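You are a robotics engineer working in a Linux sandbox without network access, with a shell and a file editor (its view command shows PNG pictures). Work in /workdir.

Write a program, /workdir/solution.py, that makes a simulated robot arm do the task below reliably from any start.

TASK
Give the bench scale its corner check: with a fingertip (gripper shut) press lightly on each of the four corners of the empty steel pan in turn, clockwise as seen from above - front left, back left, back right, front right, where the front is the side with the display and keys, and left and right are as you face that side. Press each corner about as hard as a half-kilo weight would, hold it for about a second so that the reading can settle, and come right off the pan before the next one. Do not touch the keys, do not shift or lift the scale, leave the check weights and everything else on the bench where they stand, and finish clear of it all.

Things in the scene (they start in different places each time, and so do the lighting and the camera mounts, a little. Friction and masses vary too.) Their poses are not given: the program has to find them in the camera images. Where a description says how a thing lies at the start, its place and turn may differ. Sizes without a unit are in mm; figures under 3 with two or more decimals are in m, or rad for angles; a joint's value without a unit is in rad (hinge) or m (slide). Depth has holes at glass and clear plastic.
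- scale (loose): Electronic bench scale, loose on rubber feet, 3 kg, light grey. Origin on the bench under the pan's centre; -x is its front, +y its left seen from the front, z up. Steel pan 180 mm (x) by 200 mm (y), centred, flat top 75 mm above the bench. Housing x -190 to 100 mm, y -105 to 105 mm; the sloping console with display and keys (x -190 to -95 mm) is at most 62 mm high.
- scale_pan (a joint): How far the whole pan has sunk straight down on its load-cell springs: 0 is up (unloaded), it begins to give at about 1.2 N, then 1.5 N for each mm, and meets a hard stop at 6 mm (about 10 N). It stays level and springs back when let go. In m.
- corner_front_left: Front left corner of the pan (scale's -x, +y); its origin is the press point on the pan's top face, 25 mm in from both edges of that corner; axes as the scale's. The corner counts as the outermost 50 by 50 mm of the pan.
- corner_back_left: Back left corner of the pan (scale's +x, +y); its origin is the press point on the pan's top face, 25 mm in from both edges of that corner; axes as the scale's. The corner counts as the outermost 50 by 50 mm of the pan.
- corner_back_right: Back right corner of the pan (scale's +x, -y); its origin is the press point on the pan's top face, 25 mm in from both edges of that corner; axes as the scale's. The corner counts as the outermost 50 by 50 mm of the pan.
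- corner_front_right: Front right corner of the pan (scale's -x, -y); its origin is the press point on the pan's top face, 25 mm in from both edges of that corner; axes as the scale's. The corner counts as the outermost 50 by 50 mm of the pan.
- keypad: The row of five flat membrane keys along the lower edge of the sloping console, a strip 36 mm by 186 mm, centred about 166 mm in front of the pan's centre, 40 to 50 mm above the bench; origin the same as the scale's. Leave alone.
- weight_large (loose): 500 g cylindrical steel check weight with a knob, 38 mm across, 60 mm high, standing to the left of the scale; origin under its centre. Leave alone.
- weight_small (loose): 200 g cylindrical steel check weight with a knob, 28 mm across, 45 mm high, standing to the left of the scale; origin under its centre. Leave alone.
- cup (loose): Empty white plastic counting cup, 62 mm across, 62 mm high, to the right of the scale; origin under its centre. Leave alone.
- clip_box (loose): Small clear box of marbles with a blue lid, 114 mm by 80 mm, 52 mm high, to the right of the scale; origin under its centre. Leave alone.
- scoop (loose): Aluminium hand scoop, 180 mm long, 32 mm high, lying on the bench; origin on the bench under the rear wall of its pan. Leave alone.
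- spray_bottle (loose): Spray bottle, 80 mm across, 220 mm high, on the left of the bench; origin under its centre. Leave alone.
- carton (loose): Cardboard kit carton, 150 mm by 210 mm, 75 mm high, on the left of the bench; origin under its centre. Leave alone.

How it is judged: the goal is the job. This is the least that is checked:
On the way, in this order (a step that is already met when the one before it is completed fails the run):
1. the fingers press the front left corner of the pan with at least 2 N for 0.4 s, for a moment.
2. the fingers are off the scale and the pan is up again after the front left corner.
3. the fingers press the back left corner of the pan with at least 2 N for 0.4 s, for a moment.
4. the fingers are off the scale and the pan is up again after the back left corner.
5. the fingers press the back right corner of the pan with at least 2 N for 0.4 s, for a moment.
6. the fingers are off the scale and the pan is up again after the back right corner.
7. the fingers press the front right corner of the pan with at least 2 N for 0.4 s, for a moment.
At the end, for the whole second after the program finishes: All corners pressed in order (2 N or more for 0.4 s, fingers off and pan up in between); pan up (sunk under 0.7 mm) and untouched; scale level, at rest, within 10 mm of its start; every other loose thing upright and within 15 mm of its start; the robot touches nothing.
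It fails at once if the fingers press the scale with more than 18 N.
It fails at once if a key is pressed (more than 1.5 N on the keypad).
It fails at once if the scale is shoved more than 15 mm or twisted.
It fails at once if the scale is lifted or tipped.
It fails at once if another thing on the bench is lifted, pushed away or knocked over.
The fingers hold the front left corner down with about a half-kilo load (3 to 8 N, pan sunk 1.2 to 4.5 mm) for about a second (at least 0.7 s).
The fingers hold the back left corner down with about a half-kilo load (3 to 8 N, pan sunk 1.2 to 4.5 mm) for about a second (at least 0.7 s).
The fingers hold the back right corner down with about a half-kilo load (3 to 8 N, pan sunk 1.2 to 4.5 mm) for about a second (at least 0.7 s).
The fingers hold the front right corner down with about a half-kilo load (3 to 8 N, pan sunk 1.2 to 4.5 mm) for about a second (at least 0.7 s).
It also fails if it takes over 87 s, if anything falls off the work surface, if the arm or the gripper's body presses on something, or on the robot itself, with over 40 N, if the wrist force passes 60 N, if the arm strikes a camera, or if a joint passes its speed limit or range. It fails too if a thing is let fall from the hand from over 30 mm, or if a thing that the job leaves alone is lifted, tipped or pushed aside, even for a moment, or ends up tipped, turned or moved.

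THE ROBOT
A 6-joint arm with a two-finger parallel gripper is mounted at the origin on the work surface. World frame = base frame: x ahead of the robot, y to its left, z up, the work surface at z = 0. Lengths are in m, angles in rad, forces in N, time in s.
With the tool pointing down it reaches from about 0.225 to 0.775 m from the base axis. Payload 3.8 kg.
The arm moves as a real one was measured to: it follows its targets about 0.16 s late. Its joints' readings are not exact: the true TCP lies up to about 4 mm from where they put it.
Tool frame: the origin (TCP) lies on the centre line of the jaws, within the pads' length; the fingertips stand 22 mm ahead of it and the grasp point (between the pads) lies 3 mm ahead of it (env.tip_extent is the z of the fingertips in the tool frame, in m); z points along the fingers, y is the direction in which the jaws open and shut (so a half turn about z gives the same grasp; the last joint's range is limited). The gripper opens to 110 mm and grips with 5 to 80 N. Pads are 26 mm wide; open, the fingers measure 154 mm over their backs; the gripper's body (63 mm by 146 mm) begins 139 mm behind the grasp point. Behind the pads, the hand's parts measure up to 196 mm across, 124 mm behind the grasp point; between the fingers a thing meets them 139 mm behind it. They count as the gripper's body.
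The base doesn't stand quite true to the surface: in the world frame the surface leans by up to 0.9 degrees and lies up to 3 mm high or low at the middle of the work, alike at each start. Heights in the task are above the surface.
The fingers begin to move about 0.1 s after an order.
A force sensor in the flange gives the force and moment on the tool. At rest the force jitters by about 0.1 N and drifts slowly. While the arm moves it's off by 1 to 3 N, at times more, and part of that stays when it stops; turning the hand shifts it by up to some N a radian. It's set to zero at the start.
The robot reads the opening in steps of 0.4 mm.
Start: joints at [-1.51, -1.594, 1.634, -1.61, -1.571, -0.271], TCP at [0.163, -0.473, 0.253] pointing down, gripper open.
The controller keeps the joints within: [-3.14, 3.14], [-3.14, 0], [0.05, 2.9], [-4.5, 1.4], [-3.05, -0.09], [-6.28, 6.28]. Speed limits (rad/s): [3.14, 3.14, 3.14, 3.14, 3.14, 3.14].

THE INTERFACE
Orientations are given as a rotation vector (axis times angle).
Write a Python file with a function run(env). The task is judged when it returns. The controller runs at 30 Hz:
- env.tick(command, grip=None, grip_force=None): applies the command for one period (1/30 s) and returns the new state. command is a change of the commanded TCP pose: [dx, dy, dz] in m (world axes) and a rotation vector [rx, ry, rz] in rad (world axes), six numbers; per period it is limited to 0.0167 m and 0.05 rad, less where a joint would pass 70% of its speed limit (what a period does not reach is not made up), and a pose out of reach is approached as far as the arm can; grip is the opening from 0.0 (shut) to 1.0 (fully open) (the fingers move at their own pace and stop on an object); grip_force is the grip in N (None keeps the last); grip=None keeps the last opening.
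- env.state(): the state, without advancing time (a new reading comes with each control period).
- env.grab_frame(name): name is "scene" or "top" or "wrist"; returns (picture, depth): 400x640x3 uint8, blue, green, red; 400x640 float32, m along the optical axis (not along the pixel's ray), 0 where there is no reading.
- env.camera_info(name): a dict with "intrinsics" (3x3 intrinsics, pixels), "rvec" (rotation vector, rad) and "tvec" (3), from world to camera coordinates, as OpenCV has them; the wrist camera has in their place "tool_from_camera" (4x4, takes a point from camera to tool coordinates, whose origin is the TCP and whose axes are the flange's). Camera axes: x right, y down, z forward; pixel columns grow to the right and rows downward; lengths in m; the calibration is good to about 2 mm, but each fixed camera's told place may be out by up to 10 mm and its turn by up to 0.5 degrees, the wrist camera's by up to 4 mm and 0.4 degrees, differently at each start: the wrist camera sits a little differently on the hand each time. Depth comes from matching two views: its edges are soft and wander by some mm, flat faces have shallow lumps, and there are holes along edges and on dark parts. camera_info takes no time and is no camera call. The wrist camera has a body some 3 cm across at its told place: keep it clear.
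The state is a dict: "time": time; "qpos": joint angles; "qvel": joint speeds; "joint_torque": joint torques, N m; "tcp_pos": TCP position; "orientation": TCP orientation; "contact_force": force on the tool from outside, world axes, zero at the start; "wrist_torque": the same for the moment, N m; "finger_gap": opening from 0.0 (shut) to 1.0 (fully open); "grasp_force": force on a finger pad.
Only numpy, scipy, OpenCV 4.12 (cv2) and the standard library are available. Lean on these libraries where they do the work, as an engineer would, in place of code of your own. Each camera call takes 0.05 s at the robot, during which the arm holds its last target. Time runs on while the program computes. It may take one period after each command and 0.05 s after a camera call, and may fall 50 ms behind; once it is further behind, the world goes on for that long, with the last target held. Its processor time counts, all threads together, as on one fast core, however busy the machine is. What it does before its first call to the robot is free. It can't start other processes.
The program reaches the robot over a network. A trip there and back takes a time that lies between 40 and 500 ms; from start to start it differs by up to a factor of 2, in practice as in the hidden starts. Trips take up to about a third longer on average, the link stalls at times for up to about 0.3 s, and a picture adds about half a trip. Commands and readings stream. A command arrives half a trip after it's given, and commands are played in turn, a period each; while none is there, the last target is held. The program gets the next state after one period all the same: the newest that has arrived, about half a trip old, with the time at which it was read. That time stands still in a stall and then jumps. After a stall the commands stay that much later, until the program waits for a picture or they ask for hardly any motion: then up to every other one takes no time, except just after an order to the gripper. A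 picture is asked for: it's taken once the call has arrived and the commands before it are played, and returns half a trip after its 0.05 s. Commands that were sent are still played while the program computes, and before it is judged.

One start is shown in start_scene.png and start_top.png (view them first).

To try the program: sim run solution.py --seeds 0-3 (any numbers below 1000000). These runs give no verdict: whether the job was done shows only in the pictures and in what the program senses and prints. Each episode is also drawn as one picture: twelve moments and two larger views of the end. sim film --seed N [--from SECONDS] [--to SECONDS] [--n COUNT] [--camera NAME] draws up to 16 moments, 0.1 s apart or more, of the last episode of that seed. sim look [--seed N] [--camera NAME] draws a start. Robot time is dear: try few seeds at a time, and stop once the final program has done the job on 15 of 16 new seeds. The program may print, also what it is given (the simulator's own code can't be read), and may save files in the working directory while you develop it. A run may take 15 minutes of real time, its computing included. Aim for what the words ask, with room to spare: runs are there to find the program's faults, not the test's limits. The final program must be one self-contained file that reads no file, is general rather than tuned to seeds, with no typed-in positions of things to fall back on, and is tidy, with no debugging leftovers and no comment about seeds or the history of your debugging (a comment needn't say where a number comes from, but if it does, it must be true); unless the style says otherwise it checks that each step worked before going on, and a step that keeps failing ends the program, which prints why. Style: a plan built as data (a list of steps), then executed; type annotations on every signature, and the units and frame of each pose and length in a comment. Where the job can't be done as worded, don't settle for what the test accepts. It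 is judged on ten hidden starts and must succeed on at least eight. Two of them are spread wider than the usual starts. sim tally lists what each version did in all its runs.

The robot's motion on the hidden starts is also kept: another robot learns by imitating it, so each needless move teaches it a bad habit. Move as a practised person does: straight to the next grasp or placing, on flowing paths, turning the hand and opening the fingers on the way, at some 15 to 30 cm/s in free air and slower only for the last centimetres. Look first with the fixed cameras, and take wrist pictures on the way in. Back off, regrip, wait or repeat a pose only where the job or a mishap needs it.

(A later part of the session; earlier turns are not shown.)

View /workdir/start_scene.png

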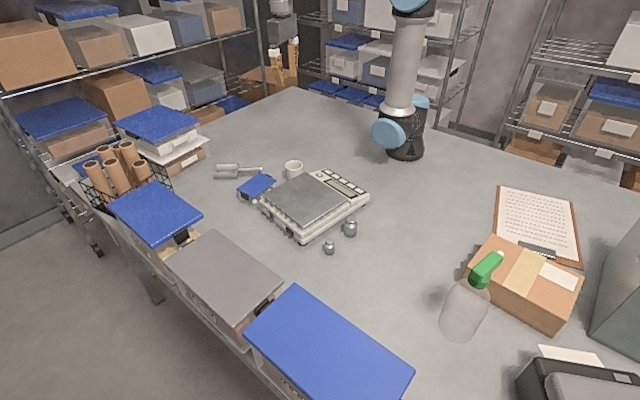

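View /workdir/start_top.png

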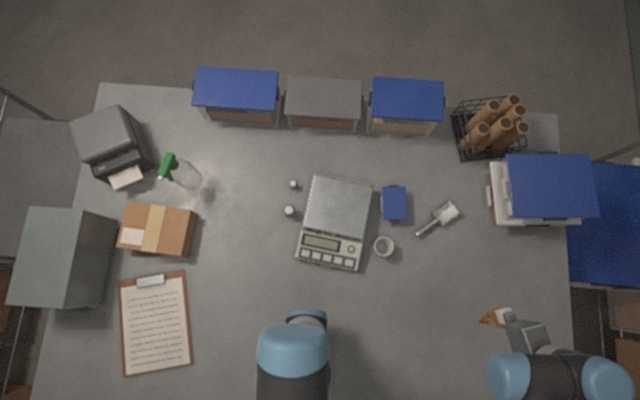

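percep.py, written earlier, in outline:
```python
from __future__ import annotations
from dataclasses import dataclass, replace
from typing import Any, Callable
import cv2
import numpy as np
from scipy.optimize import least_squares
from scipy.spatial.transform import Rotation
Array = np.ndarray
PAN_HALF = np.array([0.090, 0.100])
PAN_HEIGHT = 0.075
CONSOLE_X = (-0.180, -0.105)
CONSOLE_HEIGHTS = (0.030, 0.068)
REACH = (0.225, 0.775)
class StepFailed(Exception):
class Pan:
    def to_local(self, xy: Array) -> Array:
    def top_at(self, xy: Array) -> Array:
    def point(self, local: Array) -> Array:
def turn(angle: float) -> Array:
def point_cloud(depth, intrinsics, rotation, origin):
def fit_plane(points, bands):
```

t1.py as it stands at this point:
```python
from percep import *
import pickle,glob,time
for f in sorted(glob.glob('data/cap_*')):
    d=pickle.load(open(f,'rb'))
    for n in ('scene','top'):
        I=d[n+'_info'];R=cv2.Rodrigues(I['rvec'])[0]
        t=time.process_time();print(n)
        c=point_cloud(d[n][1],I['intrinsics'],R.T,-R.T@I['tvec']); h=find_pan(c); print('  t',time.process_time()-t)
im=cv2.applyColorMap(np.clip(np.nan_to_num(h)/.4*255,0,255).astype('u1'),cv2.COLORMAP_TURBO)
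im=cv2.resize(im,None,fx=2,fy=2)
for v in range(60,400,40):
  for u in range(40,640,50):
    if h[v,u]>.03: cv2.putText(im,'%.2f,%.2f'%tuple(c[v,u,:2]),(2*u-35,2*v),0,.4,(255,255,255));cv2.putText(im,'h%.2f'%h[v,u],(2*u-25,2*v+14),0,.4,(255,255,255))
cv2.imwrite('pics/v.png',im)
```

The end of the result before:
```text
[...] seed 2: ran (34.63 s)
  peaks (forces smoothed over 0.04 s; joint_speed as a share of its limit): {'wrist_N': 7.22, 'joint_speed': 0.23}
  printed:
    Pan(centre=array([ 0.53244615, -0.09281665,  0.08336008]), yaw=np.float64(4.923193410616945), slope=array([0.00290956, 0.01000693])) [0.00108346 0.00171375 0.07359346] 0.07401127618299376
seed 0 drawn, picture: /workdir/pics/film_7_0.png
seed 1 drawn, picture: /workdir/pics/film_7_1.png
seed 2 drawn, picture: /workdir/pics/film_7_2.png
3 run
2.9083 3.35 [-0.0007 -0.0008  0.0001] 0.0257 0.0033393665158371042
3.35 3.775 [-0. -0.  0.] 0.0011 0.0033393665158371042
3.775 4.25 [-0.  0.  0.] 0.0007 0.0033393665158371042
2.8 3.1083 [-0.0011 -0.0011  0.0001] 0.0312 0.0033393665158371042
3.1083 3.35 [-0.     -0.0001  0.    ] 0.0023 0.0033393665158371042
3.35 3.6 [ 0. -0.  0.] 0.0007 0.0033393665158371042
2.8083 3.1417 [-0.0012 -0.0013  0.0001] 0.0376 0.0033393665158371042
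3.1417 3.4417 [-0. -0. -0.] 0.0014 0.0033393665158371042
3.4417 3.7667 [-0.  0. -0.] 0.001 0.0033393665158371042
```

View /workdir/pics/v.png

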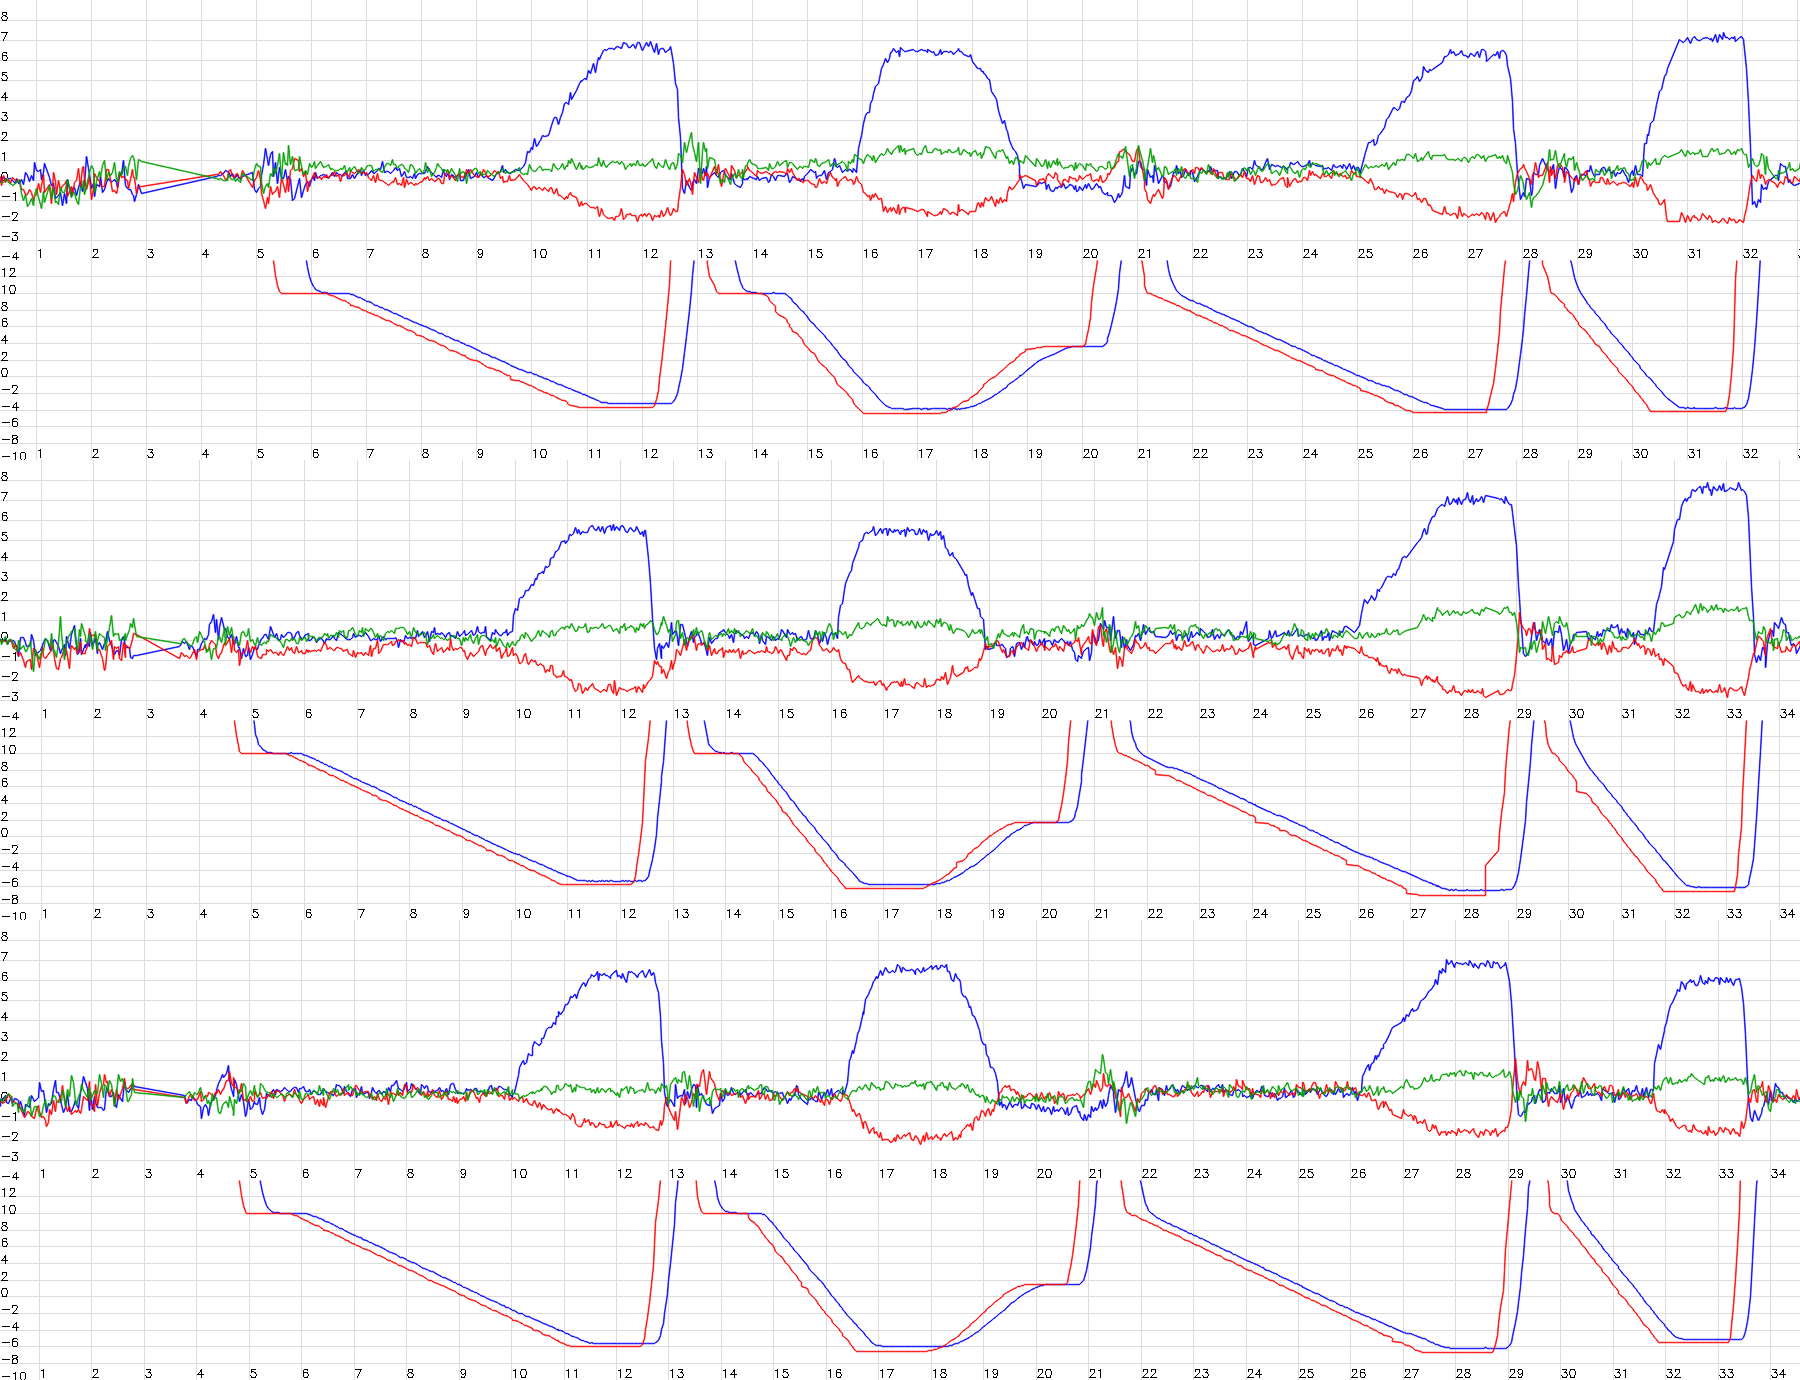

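```bash
cd /workdir; cat > t2.py <<'E'
from percep import *
import pickle,glob
rows=[]
for f in sorted(glob.glob('data/probe_*')):
    D=pickle.load(open(f,'rb')); fr,s0,s,cm=D['w'][0]; I=D['wrist_info']
    Rt=Rotation.from_rotvec(s['orientation']).as_matrix(); T=I['tool_from_camera']
    c=point_cloud(fr[1],I['intrinsics'],Rt@T[:3,:3],Rt@T[:3,3]+s['tcp_pos'])
    h=c[...,2]-D['pan2'][0][2]
    im=cv2.applyColorMap(np.clip((np.nan_to_num(h)+.025)/.035*255,0,255).astype('u1'),cv2.COLORMAP_TURBO); im[np.isnan(h)]=0
    rows.append(np.hstack([fr[0],im]))
    L=D['log']
    for k in range(4):
        hold=[(c_,s) for t,c_,s in L if t=='hold%d'%k][-15:]
        dn=[s for t,c_,s in L if t in('down%d'%k,'hold%d'%k)]
        z=np.array([s['tcp_pos'][2] for s in dn]);F=np.array([s['contact_force'][2] for s in dn])
        b=np.median(F[(z>z.min()+.005)&(z<z.min()+.010)]); m=(F-b>2)&(z>z.min()+.0001); p=np.polyfit((z[m]-z.min())*1e3,F[m]-b,1)
        Fh=np.mean([s['contact_force'][2] for _,s in hold])-b
        print(k,'bias %.2f hold %.2f slope %.2f  F at end by line %.2f  cmd-meas %.2f mm'%(b,Fh,p[0],p[1],1e3*np.mean([c_[2]-s['tcp_pos'][2] for c_,s in hold])))
cv2.imwrite('pics/v.png',np.vstack(rows))
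E
python3 t2.py
```

View /workdir/pics/v.png

View /workdir/pics/film_7_0.png

```text
0 bias 0.25 hold 6.46 slope -1.43  F at end by line 6.37  cmd-meas -0.47 mm
1 bias 0.46 hold 5.97 slope -1.12  F at end by line 5.97  cmd-meas -0.53 mm
2 bias 0.70 hold 5.61 slope -1.10  F at end by line 5.49  cmd-meas -0.37 mm
3 bias 0.34 hold 6.74 slope -1.26  F at end by line 6.75  cmd-meas -0.36 mm
0 bias 0.26 hold 5.34 slope -1.20  F at end by line 5.53  cmd-meas -0.38 mm
1 bias 0.11 hold 5.32 slope -1.13  F at end by line 5.30  cmd-meas -0.50 mm
2 bias 0.27 hold 6.80 slope -1.32  F at end by line 6.74  cmd-meas -0.59 mm
3 bias 0.36 hold 7.17 slope -1.22  F at end by line 7.15  cmd-meas -0.45 mm
0 bias 0.45 hold 5.81 slope -1.22  F at end by line 5.73  cmd-meas -0.38 mm
1 bias 0.20 hold 6.27 slope -1.28  F at end by line 6.26  cmd-meas -0.54 mm
2 bias 0.36 hold 6.40 slope -1.29  F at end by line 6.30  cmd-meas -0.52 mm
3 bias 0.36 hold 5.60 slope -1.27  F at end by line 5.46  cmd-meas -0.31 mm
```

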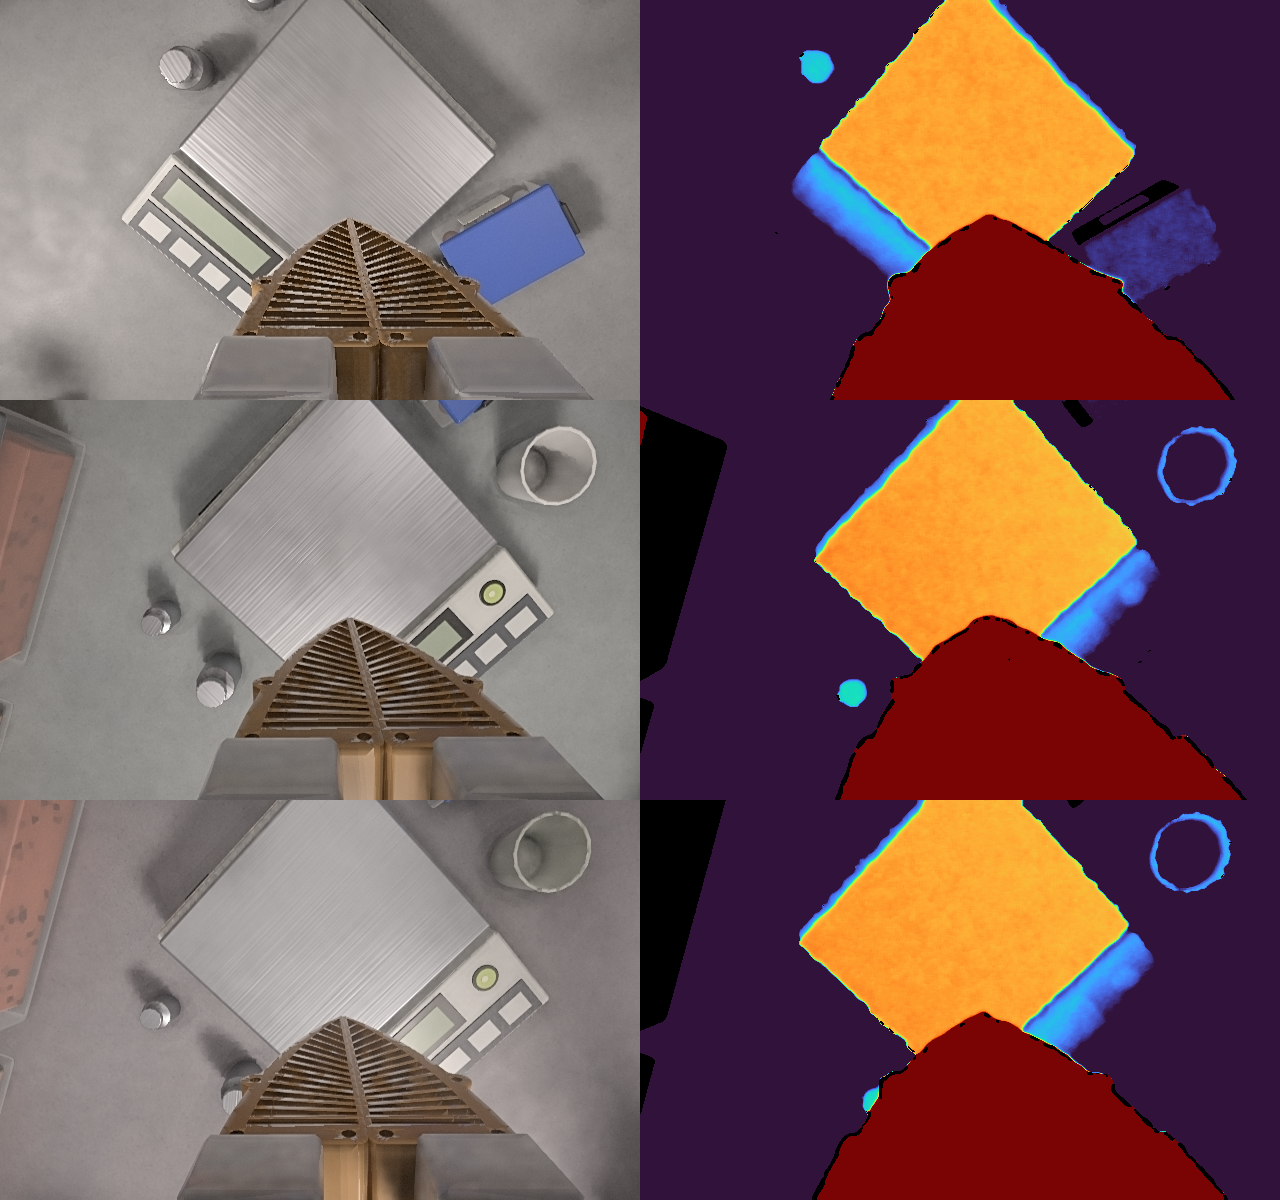

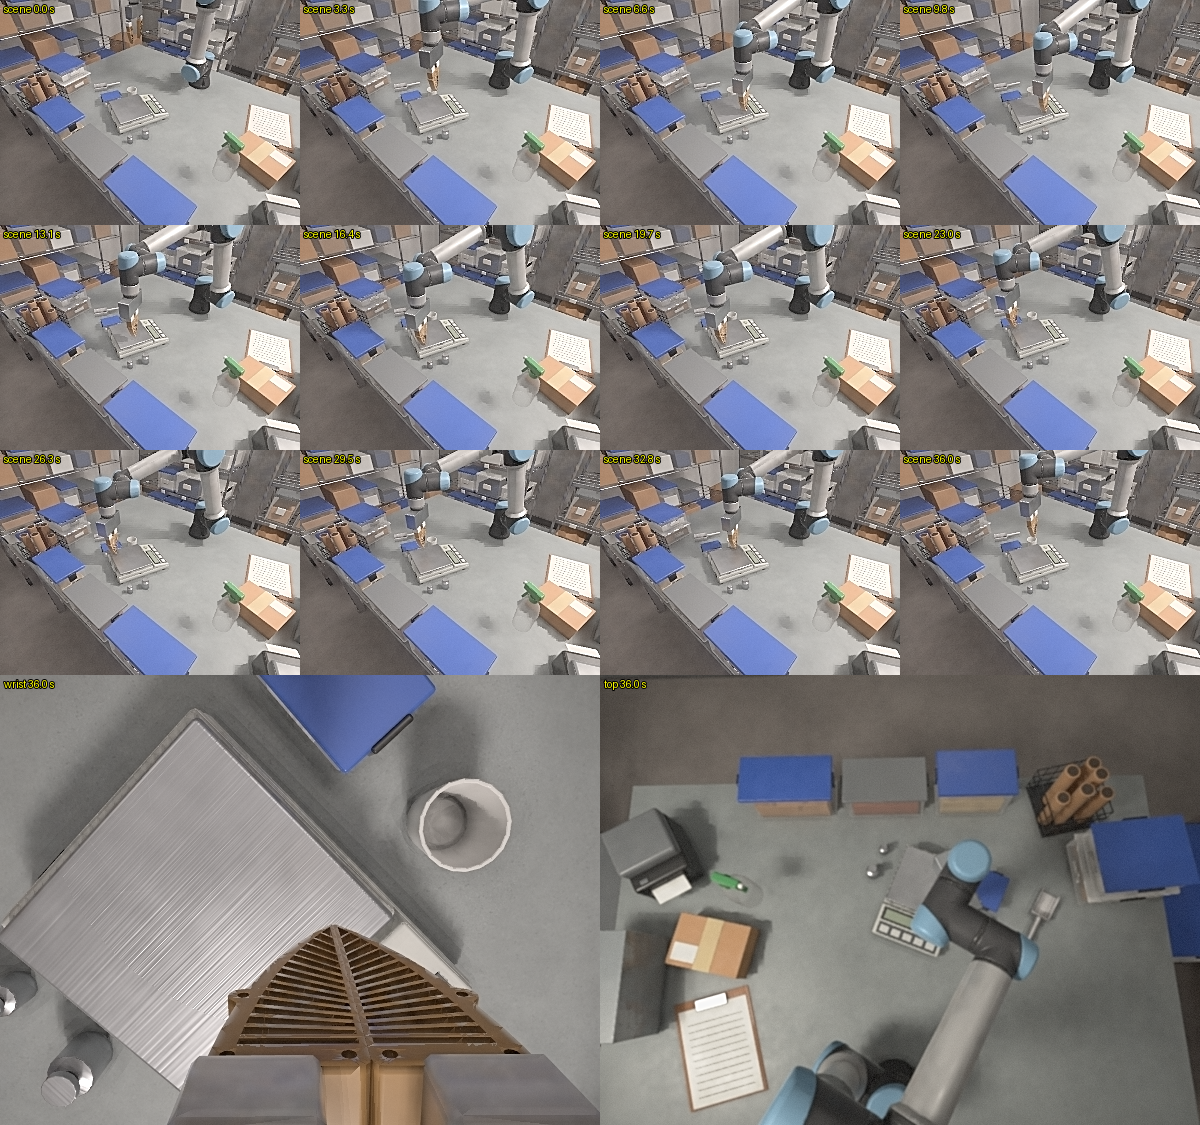

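```bash
cd /workdir; cat > solution.py <<'E'
"""Corner check of a bench scale: press the pan's four corners in turn with a fingertip.

A fixed camera finds the scale, one wrist picture on the way in fixes the pan's edges,
and the force sensor finds the pan's surface at each corner.

Units are m, rad, N and s. Frames:
  world  the robot's base frame, z up.
  scale  origin at the pan's centre, -x towards the console (front), +y to its left.
"Tip" is the point of the shut fingers; the hand points straight down throughout.
"""
from __future__ import annotations

from dataclasses import dataclass, replace
from typing import Any, Callable

import cv2
import numpy as np
from scipy.interpolate import BPoly
from scipy.optimize import least_squares
from scipy.spatial.transform import Rotation

Array = np.ndarray

# The scale.
PAN_HALF = np.array([0.090, 0.100])  # m, half size of the pan along scale x, y
PAN_HEIGHT = 0.075                   # m, pan top above the bench
PRESS_INSET = 0.025                  # m, press point in from both edges of a corner
CONSOLE_AREA = ((-0.180, -0.105), (-0.090, 0.090))  # m, scale x and y ranges
CONSOLE_HEIGHTS = (0.030, 0.068)     # m above the bench
CORNERS = (                          # signs of scale x, y; clockwise from above
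    ("front left", (-1, 1)),
    ("back left", (1, 1)),
    ("back right", (1, -1)),
    ("front right", (-1, -1)),
)

# Free motion.
PERIOD = 1 / 30         # s, one control period
REACH = 0.775           # m from the base axis
UP = np.array([0.0, 0.0, 1.0])  # world
TRAVEL_SPEED = 0.28     # m/s
ACCELERATION = 0.7      # m/s^2, along the path and across it
GRIP_FORCE = 20.0       # N, keeps the fingers shut
VIEW_HEIGHT = 0.120     # m, tip above the pan for the wrist picture
VIEW_SHIFT = 0.030      # m along tool x from the pan's centre; centres the pan in that picture
ARC_HANDLE = 0.040      # m along world z, Bezier handle that makes a hop leave and land upright
LIFT_OFF = 0.010        # m, least rise of the tip above the pan that counts as right off it
FINISH_HEIGHT = 0.080   # m, tip above the pan at the end

# Pressing. Heights and depths are along world z.
PRESS_LOAD = 4.9        # N, the weight of half a kilo
LOAD_TOLERANCE = 1.0    # N
OVERLOAD = 10.0         # N, a press is broken off above this
PRELOAD = 1.2           # N at which the pan begins to give
STIFFNESS = 1300.0      # N/m, pan and arm in series, per m of reported tip travel
SERVO_GIVE = 0.00035    # m by which the arm stays short of its target at PRESS_LOAD
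PRESS_DEPTH = (PRESS_LOAD - PRELOAD) / STIFFNESS + SERVO_GIVE  # m, target below the surface
HOLD_TIME = 0.75        # s of steady load seen; the arm's lag and the link make it about 1 s
SEEN_GAP = 0.008        # m above the pan where slow descent starts, its height known by sight
FELT_GAP = 0.004        # m, the same once its height is known by touch
SEARCH_DEPTH = 0.012    # m below the expected surface at which the search is given up
CREEP_SPEED = 0.008     # m/s
CREEP_EASING = 0.15     # s, time constant with which the descent closes on its goal
PRESS_TIMEOUT = 7.0     # s


class StepFailed(Exception):
    """A step's check was not met; the message says why."""


# ---------------------------------------------------------------- seeing

def turn(angle: float) -> Array:
    """2x2 rotation by angle (rad) about z."""
    return Rotation.from_euler("z", angle).as_matrix()[:2, :2]


@dataclass(frozen=True)
class Pan:
    """Pose of the unloaded pan's top face."""

    centre: Array  # m, world xyz
    yaw: float     # rad, scale x from world x
    slope: Array   # m/m, dz/dx and dz/dy in the world

    def to_scale(self, xy: Array) -> Array:
        """World xy (m) to scale xy (m)."""
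        return (xy - self.centre[:2]) @ turn(self.yaw)

    def height_of(self, points: Array) -> Array:
        """Height (m) of world points (m) above the pan's plane."""
        offset = points - self.centre
        return offset[..., 2] - offset[..., :2] @ self.slope

    def point(self, scale_xy: Array) -> Array:
        """World xyz (m) of the place scale_xy (m, scale frame) on the pan."""
        offset = turn(self.yaw) @ scale_xy
        return self.centre + np.append(offset, offset @ self.slope)


def point_cloud(depth: Array, intrinsics: Array, rotation: Array, origin: Array) -> Array:
    """World xyz (m) of each pixel, NaN in holes; rotation, origin (m): camera in the world."""
    rows, cols = np.indices(depth.shape)
    rays = np.dstack([cols, rows, np.ones_like(rows)]) @ (rotation @ np.linalg.inv(intrinsics)).T
    smooth = cv2.medianBlur(depth, 5)
    return origin + rays * np.where(smooth > 0, smooth, np.nan)[..., None]


def fit_plane(points: Array) -> Array:
    """(a, b, c) of the near-level plane z = a x + b y + c that most world points (m) lie on."""
    if len(points) < 200:
        raise StepFailed("too few depth readings on the surface")
    design = np.column_stack([points[:, :2], np.ones(len(points))])
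    plane = np.array([0.0, 0.0, np.median(points[:, 2])])
    for band in (0.020, 0.010, 0.005):  # m, ever stricter inlier distance
        near = np.abs(points[:, 2] - design @ plane) < band
        plane = np.linalg.lstsq(design[near], points[near, 2], rcond=None)[0]
    return plane


def pan_on_plane(xy: Array, yaw: float, plane: Array) -> Pan:
    """Pan centred at world xy (m), turned by yaw (rad), in a plane as from fit_plane."""
    return Pan(np.append(xy, xy @ plane[:2] + plane[2]), yaw, plane[:2])


def console_cover(pan: Pan, low_xy: Array) -> float:
    """Share of the console's place before this pan covered by low_xy (m, world)."""
    cells = np.histogram2d(*pan.to_scale(low_xy).T, bins=(5, 12), range=CONSOLE_AREA)[0]
    return float(np.mean(cells > 0))


def find_pan(cloud: Array) -> Pan:
    """The pan in a fixed camera's cloud (m, world): a top of its size with a console before it."""
    sample = cloud[::4, ::4].reshape(-1, 3)
    bench = fit_plane(sample[(np.abs(sample[:, 2]) < 0.04) & (np.hypot(*sample[:, :2].T) < REACH)])
    height = cloud[..., 2] - cloud[..., :2] @ bench[:2] - bench[2]  # m above the bench
    low_xy = cloud[(height > CONSOLE_HEIGHTS[0]) & (height < CONSOLE_HEIGHTS[1])][:, :2]
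    level = ((height > CONSOLE_HEIGHTS[1]) & (height < PAN_HEIGHT + 0.012)).astype(np.uint8)
    level = cv2.morphologyEx(level, cv2.MORPH_OPEN, np.ones((5, 5), np.uint8))
    _, labels, stats, _ = cv2.connectedComponentsWithStats(level)

    candidates = []
    for label in 1 + np.flatnonzero(stats[1:, cv2.CC_STAT_AREA] > 400):
        centre, size, degrees = cv2.minAreaRect(cloud[labels == label][:, :2].astype(np.float32))
        if np.abs(np.sort(size) - 2 * PAN_HALF).max() < 0.025:
            candidates += [
                pan_on_plane(np.array(centre), np.radians(degrees + side), bench + PAN_HEIGHT * UP)
                for side in (0, 90, 180, 270)
            ]
    covers = [console_cover(pan, low_xy) for pan in candidates]
    if max(covers, default=0.0) < 0.6:
        raise StepFailed("no pan with a console in front of it is in view")
    return candidates[int(np.argmax(covers))]


def pan_outline(cloud: Array, height: Array) -> Array:
    """World xy (m) of the pan's free edges in a wrist cloud; height (m) is above its plane."""
    level = (np.abs(height) < 0.004).astype(np.uint8)
    level = cv2.morphologyEx(level, cv2.MORPH_OPEN, np.ones((7, 7), np.uint8))
    contours, _ = cv2.findContours(level, cv2.RETR_EXTERNAL, cv2.CHAIN_APPROX_NONE)
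    if not contours:
        raise StepFailed("the pan is not in the wrist picture")
    cols, rows = max(contours, key=cv2.contourArea)[:, 0].T
    # Where the fingers or the picture's border cut the pan off, the outline is not its edge.
    hidden = cv2.dilate((height > 0.03).astype(np.uint8), np.ones((25, 25), np.uint8),
                        borderType=cv2.BORDER_CONSTANT, borderValue=1)
    return cloud[rows, cols][hidden[rows, cols] == 0][:, :2]


def refine_pan(cloud: Array, rough: Pan) -> Pan:
    """Fit the pan's plane and edges in a wrist cloud (m, world), starting from a rough pose."""
    sample = cloud[::4, ::4].reshape(-1, 3)
    inner = (np.abs(rough.to_scale(sample[:, :2])) < PAN_HALF - 0.03).all(axis=1)
    plane = fit_plane(sample[inner & (np.abs(rough.height_of(sample)) < 0.03)])
    outline = pan_outline(cloud, pan_on_plane(rough.centre[:2], rough.yaw, plane).height_of(cloud))
    if len(outline) < 150:
        raise StepFailed("too little of the pan's edge is in the wrist picture")

    def edge_distances(guess: Array) -> Array:
        """Distance (m) outside the pan; guess: world x, y (m), yaw (rad), edge blur (m)."""
        local = (outline - guess[:2]) @ turn(guess[2])
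        return (np.abs(local) - PAN_HALF).max(axis=1) - guess[3]

    fit = least_squares(edge_distances, [*rough.centre[:2], rough.yaw, 0.0],
                        loss="soft_l1", f_scale=0.001, x_scale=[1, 1, 10, 1])
    if np.percentile(np.abs(fit.fun), 75) > 0.003 or abs(fit.x[3]) > 0.005:
        raise StepFailed("the outline in the wrist picture is not the pan's")
    return pan_on_plane(fit.x[:2], fit.x[2], plane)


# ---------------------------------------------------------------- moving

def time_path(controls: list[Array], end_speed: float) -> tuple[Array, Array]:
    """Sample a Bezier curve (controls: m, world) once a period, from rest to end_speed (m/s).

    Returns the points (m, world) and the share of the path's duration gone at each.
    """
    points = BPoly(np.array(controls)[:, None, :], [0, 1])(np.linspace(0, 1, 200))
    chords = np.diff(points, axis=0)
    lengths = np.maximum(np.linalg.norm(chords, axis=1), 1e-9)
    along = np.append(0.0, np.cumsum(lengths))
    curvature = np.linalg.norm(np.diff(chords / lengths[:, None], axis=0), axis=1) / lengths[1:]
    # Squared speed limits, then their envelope under the acceleration limit.
    bends = np.minimum(TRAVEL_SPEED ** 2, ACCELERATION / (curvature + 1e-9))
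    limits = np.concatenate([[0.0], bends, [end_speed ** 2]])
    speeds = np.sqrt((limits + 2 * ACCELERATION * np.abs(along[:, None] - along)).min(axis=1))
    times = np.append(0.0, np.cumsum(2 * lengths / (speeds[1:] + speeds[:-1])))
    shares = np.linspace(0, 1, int(np.ceil(times[-1] / PERIOD)) + 1)[1:]
    return np.column_stack([np.interp(shares * times[-1], times, c) for c in points.T]), shares


@dataclass(frozen=True)
class Reading:
    """What the robot reported at one moment."""

    time: float   # s, robot's clock
    tip: Array    # m, world
    force: float  # N on the tool along world z, sensor offset included


class Arm:
    """Streams tip targets to the robot, fingers shut, and keeps the readings that come back."""

    def __init__(self, env: Any) -> None:
        self.env = env
        state = env.state()
        self.readings = [self._reading(state)]
        self.target = self.readings[0].tip                         # m, world, commanded tip
        self.rotation = Rotation.from_rotvec(state["orientation"])  # world from tool, commanded

    def _reading(self, state: dict[str, Any]) -> Reading:
        reach = Rotation.from_rotvec(state["orientation"]).apply([0, 0, self.env.tip_extent])
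        return Reading(state["time"], state["tcp_pos"] + reach, state["contact_force"][2])

    def tick(self, target: Array, rotation: Rotation | None = None) -> None:
        """Command the tip to target (m, world) and the tool to rotation for one period."""
        rotation = self.rotation if rotation is None else rotation
        command = np.append(target - self.target, (rotation * self.rotation.inv()).as_rotvec())
        state = self.env.tick(command, grip=0.0, grip_force=GRIP_FORCE)
        self.target, self.rotation = target, rotation
        if state["time"] > self.readings[-1].time:
            self.readings.append(self._reading(state))

    def glide(self, controls: list[Array], end_speed: float = 0.0, spin: float = 0.0) -> None:
        """Follow a Bezier curve on from the target (controls: m, world; end_speed: m/s).

        The hand turns by spin (rad) about world z on the way.
        """
        start = self.rotation
        for point, share in zip(*time_path([self.target, *controls], end_speed)):
            eased = share * share * (3 - 2 * share)
            self.tick(point, Rotation.from_euler("z", spin * eased) * start)

    def settle(self) -> None:
        """Hold the target until the tip is reported within 1 mm of it."""
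        for _ in range(round(2.0 / PERIOD)):
            if np.linalg.norm(self.readings[-1].tip - self.target) < 0.001:
                return
            self.tick(self.target)
        raise StepFailed("the arm did not reach its target")


# ---------------------------------------------------------------- feeling

def fit_touch(descent: list[Reading]) -> tuple[float, float]:
    """Fit the pan's spring law to a slow descent; the sensor's offset is fitted along with it.

    Returns the surface height (m, world z) and the present load (N). Until the pan is felt,
    the surface is put 1 mm below the lowest reading.
    """
    heights = np.array([reading.tip[2] for reading in descent])
    forces = np.array([reading.force for reading in descent])
    surfaces = np.arange(heights.min() - 0.001, heights.max() + 0.004, 0.00005)
    sunk = surfaces[:, None] - heights
    offsets = forces - np.where(sunk > 0, PRELOAD + STIFFNESS * sunk, 0.0)
    # A slight preference for a small offset decides when few readings are in the air.
    misfit = len(descent) * offsets.var(axis=1) + 0.1 * offsets.mean(axis=1) ** 2
    best = int(np.argmin(misfit))
    return float(surfaces[best]), float(np.median(forces[-3:]) - offsets[best].mean())


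def press_and_hold(arm: Arm, spot: Array, since: int) -> tuple[float, float]:
    """Creep down onto spot (m, world), load it and hold; readings count from index since.

    The target is never more than one press deeper than where the surface can still be,
    so late or stalled readings slow the descent instead of overloading the pan.
    Returns the surface height (m, world z) and the mean load held (N).
    """
    start = arm.target[2]  # m, world z
    surface = start - 0.001
    held: list[tuple[float, float]] = []  # time (s) and load (N) since the load came right
    for _ in range(round(PRESS_TIMEOUT / PERIOD)):
        descent = [reading for reading in arm.readings[since:] if reading.tip[2] < start + 0.002
                   and np.linalg.norm(reading.tip[:2] - spot[:2]) < 0.005]
        if len(descent) >= 3:
            surface, load = fit_touch(descent)
            if load > OVERLOAD:
                raise StepFailed(f"the load jumped to {load:.1f} N")
            if surface < spot[2] - SEARCH_DEPTH:
                raise StepFailed("no pan was felt where it was seen")
            steady = abs(load - PRESS_LOAD) < LOAD_TOLERANCE
            held = [*held, (descent[-1].time, load)] if steady else []
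            if held and held[-1][0] - held[0][0] >= HOLD_TIME:
                return surface, float(np.mean(held, axis=0)[1])
        speed = (surface - PRESS_DEPTH - arm.target[2]) / CREEP_EASING
        arm.tick(arm.target + UP * np.clip(speed, -CREEP_SPEED, CREEP_SPEED) * PERIOD)
    raise StepFailed("the load did not settle at half a kilo")


# ---------------------------------------------------------------- the steps

@dataclass
class Job:
    """What the steps share."""

    env: Any
    arm: Arm
    pan: Pan | None = None
    gap: float = SEEN_GAP  # m above the pan at which the next slow descent starts


def locate_scale(job: Job, cameras: tuple[str, ...]) -> None:
    """Find the pan with the first of the fixed cameras that shows it."""
    reasons = []
    for camera in cameras:
        info = job.env.camera_info(camera)
        _, depth = job.env.grab_frame(camera)
        rotation = Rotation.from_rotvec(info["rvec"]).as_matrix().T  # world from camera
        try:
            job.pan = find_pan(point_cloud(depth, info["intrinsics"], rotation,
                                           -rotation @ info["tvec"]))
            return
        except StepFailed as failure:
            reasons.append(f"{camera} camera: {failure}")
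    raise StepFailed("; ".join(reasons))


def approach(job: Job) -> None:
    """Go over the pan, shutting the fingers and turning them to its nearest diagonal.

    Set diagonally, the fingertips' width leaves the most room to a corner's edges.
    """
    tool_x = job.arm.rotation.apply([1, 0, 0])  # world
    heading = np.arctan2(tool_x[1], tool_x[0])  # rad, world
    spin = (job.pan.yaw - heading) % (np.pi / 2) - np.pi / 4
    view = job.pan.centre + np.append(turn(heading + spin) @ [VIEW_SHIFT, 0.0], VIEW_HEIGHT)
    job.arm.glide([view], spin=spin)


def measure_pan(job: Job) -> None:
    """Check that the hand arrived shut, and fix the pan's pose from a wrist picture."""
    info = job.env.camera_info("wrist")
    _, depth = job.env.grab_frame("wrist")
    state = job.env.state()
    tool = Rotation.from_rotvec(state["orientation"]).as_matrix()  # world from tool
    tip = state["tcp_pos"] + job.env.tip_extent * tool[:, 2]       # m, world
    if np.linalg.norm(tip - job.arm.target) > 0.005:
        raise StepFailed("the hand is not at rest over the pan")
    if state["finger_gap"] > 0.03:
        raise StepFailed("the fingers are not shut")
    mount = info["tool_from_camera"]
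    cloud = point_cloud(depth, info["intrinsics"], tool @ mount[:3, :3],
                        state["tcp_pos"] + tool @ mount[:3, 3])
    job.pan = refine_pan(cloud, job.pan)


def press_corner(job: Job, name: str, signs: tuple[int, int]) -> None:
    """Hop to the corner with these signs of scale x and y, and hold half a kilo on it."""
    arm, pan = job.arm, job.pan
    spot = pan.point(np.array(signs) * (PAN_HALF - PRESS_INSET))  # m, world
    hover = spot + job.gap * UP
    controls = [hover + ARC_HANDLE * UP, hover]
    if pan.height_of(arm.target) < ARC_HANDLE:
        controls.insert(0, arm.target + ARC_HANDLE * UP)
    job.gap = SEEN_GAP  # a second try must not trust the felt height
    departure = len(arm.readings) - 1
    arm.glide(controls, end_speed=CREEP_SPEED)
    surface, load = press_and_hold(arm, spot, since=len(arm.readings))
    if max(pan.height_of(reading.tip) for reading in arm.readings[departure:]) < LIFT_OFF:
        raise StepFailed("the fingers did not come off the pan before the press")
    job.pan = replace(pan, centre=pan.centre + (surface - spot[2]) * UP)
    job.gap = FELT_GAP
    print(f"{name} corner held with {load:.1f} N")


def withdraw(job: Job) -> None:
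    """Rise straight off the pan, unless clear of it already, and check that the arm got there."""
    rise = FINISH_HEIGHT - job.pan.height_of(job.arm.target)  # m
    if rise > 0.001:
        job.arm.glide([job.arm.target + rise * UP])
    job.arm.settle()


@dataclass(frozen=True)
class Step:
    """One entry of the plan: action(job, *arguments), which raises StepFailed if it fails."""

    name: str
    action: Callable[..., None]
    arguments: tuple[Any, ...] = ()
    tries: int = 2


def build_plan() -> list[Step]:
    """The whole job, in order."""
    return [
        Step("locate the scale", locate_scale, (("top", "scene"),)),
        Step("move over the pan", approach, tries=1),  # checked by the next step
        Step("measure the pan", measure_pan, tries=4),
        *(Step(f"press the {name} corner", press_corner, (name, signs)) for name, signs in CORNERS),
        Step("withdraw", withdraw),
    ]


def execute(step: Step, job: Job) -> bool:
    """Try a step until it works or its tries are used up; print why each try failed."""
    for attempt in range(1, step.tries + 1):
        try:
            step.action(job, *step.arguments)
            return True
        except StepFailed as failure:
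            print(f"{step.name}: try {attempt} of {step.tries} failed: {failure}")
    return False


def run(env: Any) -> None:
    """Give the scale its corner check."""
    job = Job(env, Arm(env))
    for step in build_plan():
        if not execute(step, job):
            print(f"Stopped: could not {step.name}.")
            if step.action is press_corner:
                execute(Step("withdraw", withdraw), job)
            return
    print("Corner check done.")
E
cat > t3.py <<'E'
from solution import *
import pickle,glob,time
for f in sorted(glob.glob('data/cap_*')):
    d=pickle.load(open(f,'rb'))
    for n in ('scene','top'):
        I=d[n+'_info'];R=cv2.Rodrigues(I['rvec'])[0]
        t=time.process_time()
        p=find_pan(point_cloud(d[n][1],I['intrinsics'],R.T,-R.T@I['tvec'])); print(n,p.centre.round(4),round(np.degrees(p.yaw),1),round(time.process_time()-t,3))
for f in sorted(glob.glob('data/probe_*')):
    D=pickle.load(open(f,'rb')); I=D['wrist_info']; rough=Pan(*D['pan']); print('rough',rough.centre.round(4),np.degrees(rough.yaw).round(1))
    for i,(fr,s0,s,cm) in enumerate(D['w']+[D['w'][0]]*3):
        Rt=Rotation.from_rotvec(s['orientation']).as_matrix(); T=I['tool_from_camera'];t=time.process_time()
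        r=rough if i<3 else replace(rough,centre=rough.centre+np.random.uniform(-.02,.02,3)*[1,1,.5],yaw=rough.yaw+np.random.uniform(-.1,.1))
        p=refine_pan(point_cloud(fr[1],I['intrinsics'],Rt@T[:3,:3],Rt@T[:3,3]+s['tcp_pos']),r); print('  ',p.centre.round(4),round(np.degrees(p.yaw),2),p.slope.round(4),round(time.process_time()-t,3))
for c in ([[0,0,0],[0,0,.04],[.15,0,.047],[.15,0,.007]],[[0,0,0],[0,0,.04],[0,0,.05],[0,0,.011]],[[0,0,0],[.4,.4,0]]):
    t=time.process_time();p,s=time_path(list(np.array(c,float)),.008);print(time.process_time()-t,len(p)/30,p[:,2].max(),(np.linalg.norm(np.diff(p,axis=0),axis=1)*30).round(2))
E
python3 t3.py
```

```text
scene [ 0.5621 -0.1184  0.0773] 336.0 0.03
top [ 0.5834 -0.1121  0.0759] 338.3 0.019
scene [ 0.5773 -0.0743  0.065 ] 337.5 0.021
top [ 0.5755 -0.0586  0.0717] 338.0 0.015
scene [ 0.5624 -0.1183  0.0712] 356.3 0.019
top [ 0.5702 -0.1232  0.0779] 356.7 0.014
scene [ 0.5104 -0.0904  0.0622] 284.5 0.017
top [ 0.5324 -0.0928  0.0834] 282.1 0.014
rough [ 0.5324 -0.0928  0.0834] 282.1
   [ 0.5224 -0.0866  0.0736] 283.82 [0.0015 0.0005] 0.021
   [ 0.5192 -0.0908  0.074 ] 283.58 [0.0011 0.0009] 0.021
   [ 0.5192 -0.091   0.074 ] 283.62 [0.0009 0.0016] 0.02
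   [ 0.5224 -0.0866  0.0736] 283.82 [0.0016 0.0004] 0.019
   [ 0.5224 -0.0866  0.0736] 283.82 [0.0014 0.0006] 0.019
   [ 0.5224 -0.0866  0.0736] 283.82 [0.0015 0.0005] 0.02
rough [ 0.5834 -0.1121  0.0759] 338.3
   [ 0.5815 -0.1032  0.0758] 338.18 [0.0071 0.0078] 0.016
   [ 0.5777 -0.1068  0.0762] 338.18 [0.0066 0.0076] 0.016
   [ 0.5776 -0.1068  0.0762] 337.83 [0.007  0.0082] 0.017
   [ 0.5814 -0.1032  0.0759] 338.16 [0.0079 0.0092] 0.018
   [ 0.5815 -0.1032  0.0758] 338.2 [0.0065 0.0077] 0.017
   [ 0.5815 -0.1032  0.0758] 338.22 [0.0065 0.0075] 0.018
rough [ 0.5755 -0.0586  0.0717] 338.0
   [ 0.5875 -0.0586  0.0762] 337.91 [0.0036 0.0071] 0.017
   [ 0.5837 -0.0627  0.0766] 338.13 [0.0043 0.007 ] 0.017
   [ 0.5838 -0.0626  0.0766] 338.21 [0.0035 0.0068] 0.017
   [ 0.5875 -0.0586  0.0762] 337.9 [0.0034 0.007 ] 0.019
   [ 0.5875 -0.0586  0.0762] 337.91 [0.0034 0.0071] 0.021
   [ 0.5875 -0.0586  0.0762] 337.91 [0.0033 0.0071] 0.018
0.00051290100000001 1.0333333333333334 0.033709388091916884 [0.03 0.06 0.08 0.1  0.12 0.15 0.17 0.19 0.22 0.24 0.26 0.28 0.28 0.28
 0.28 0.28 0.28 0.28 0.26 0.24 0.21 0.19 0.17 0.14 0.12 0.11 0.09 0.06
 0.04 0.02]
0.00025170999999990507 0.8333333333333334 0.03562525373670187 [0.03 0.06 0.08 0.1  0.12 0.14 0.14 0.12 0.1  0.08 0.05 0.03 0.01 0.02
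 0.04 0.06 0.08 0.1  0.12 0.11 0.09 0.06 0.04 0.02]
0.00021209100000008085 2.433333333333333 0.0 [0.03 0.04 0.08 0.1  0.13 0.15 0.17 0.19 0.22 0.24 0.26 0.28 0.28 0.28
 0.28 0.28 0.28 0.28 0.28 0.28 0.28 0.28 0.28 0.28 0.28 0.28 0.28 0.28
 0.28 0.28 0.28 0.28 0.28 0.28 0.28 0.28 0.28 0.28 0.28 0.28 0.28 0.28
 0.28 0.28 0.28 0.28 0.28 0.28 0.28 0.28 0.28 0.28 0.28 0.28 0.28 0.28
 0.28 0.28 0.28 0.28 0.27 0.25 0.23 0.2  0.18 0.16 0.13 0.11 0.09 0.06
 0.04 0.04]
```

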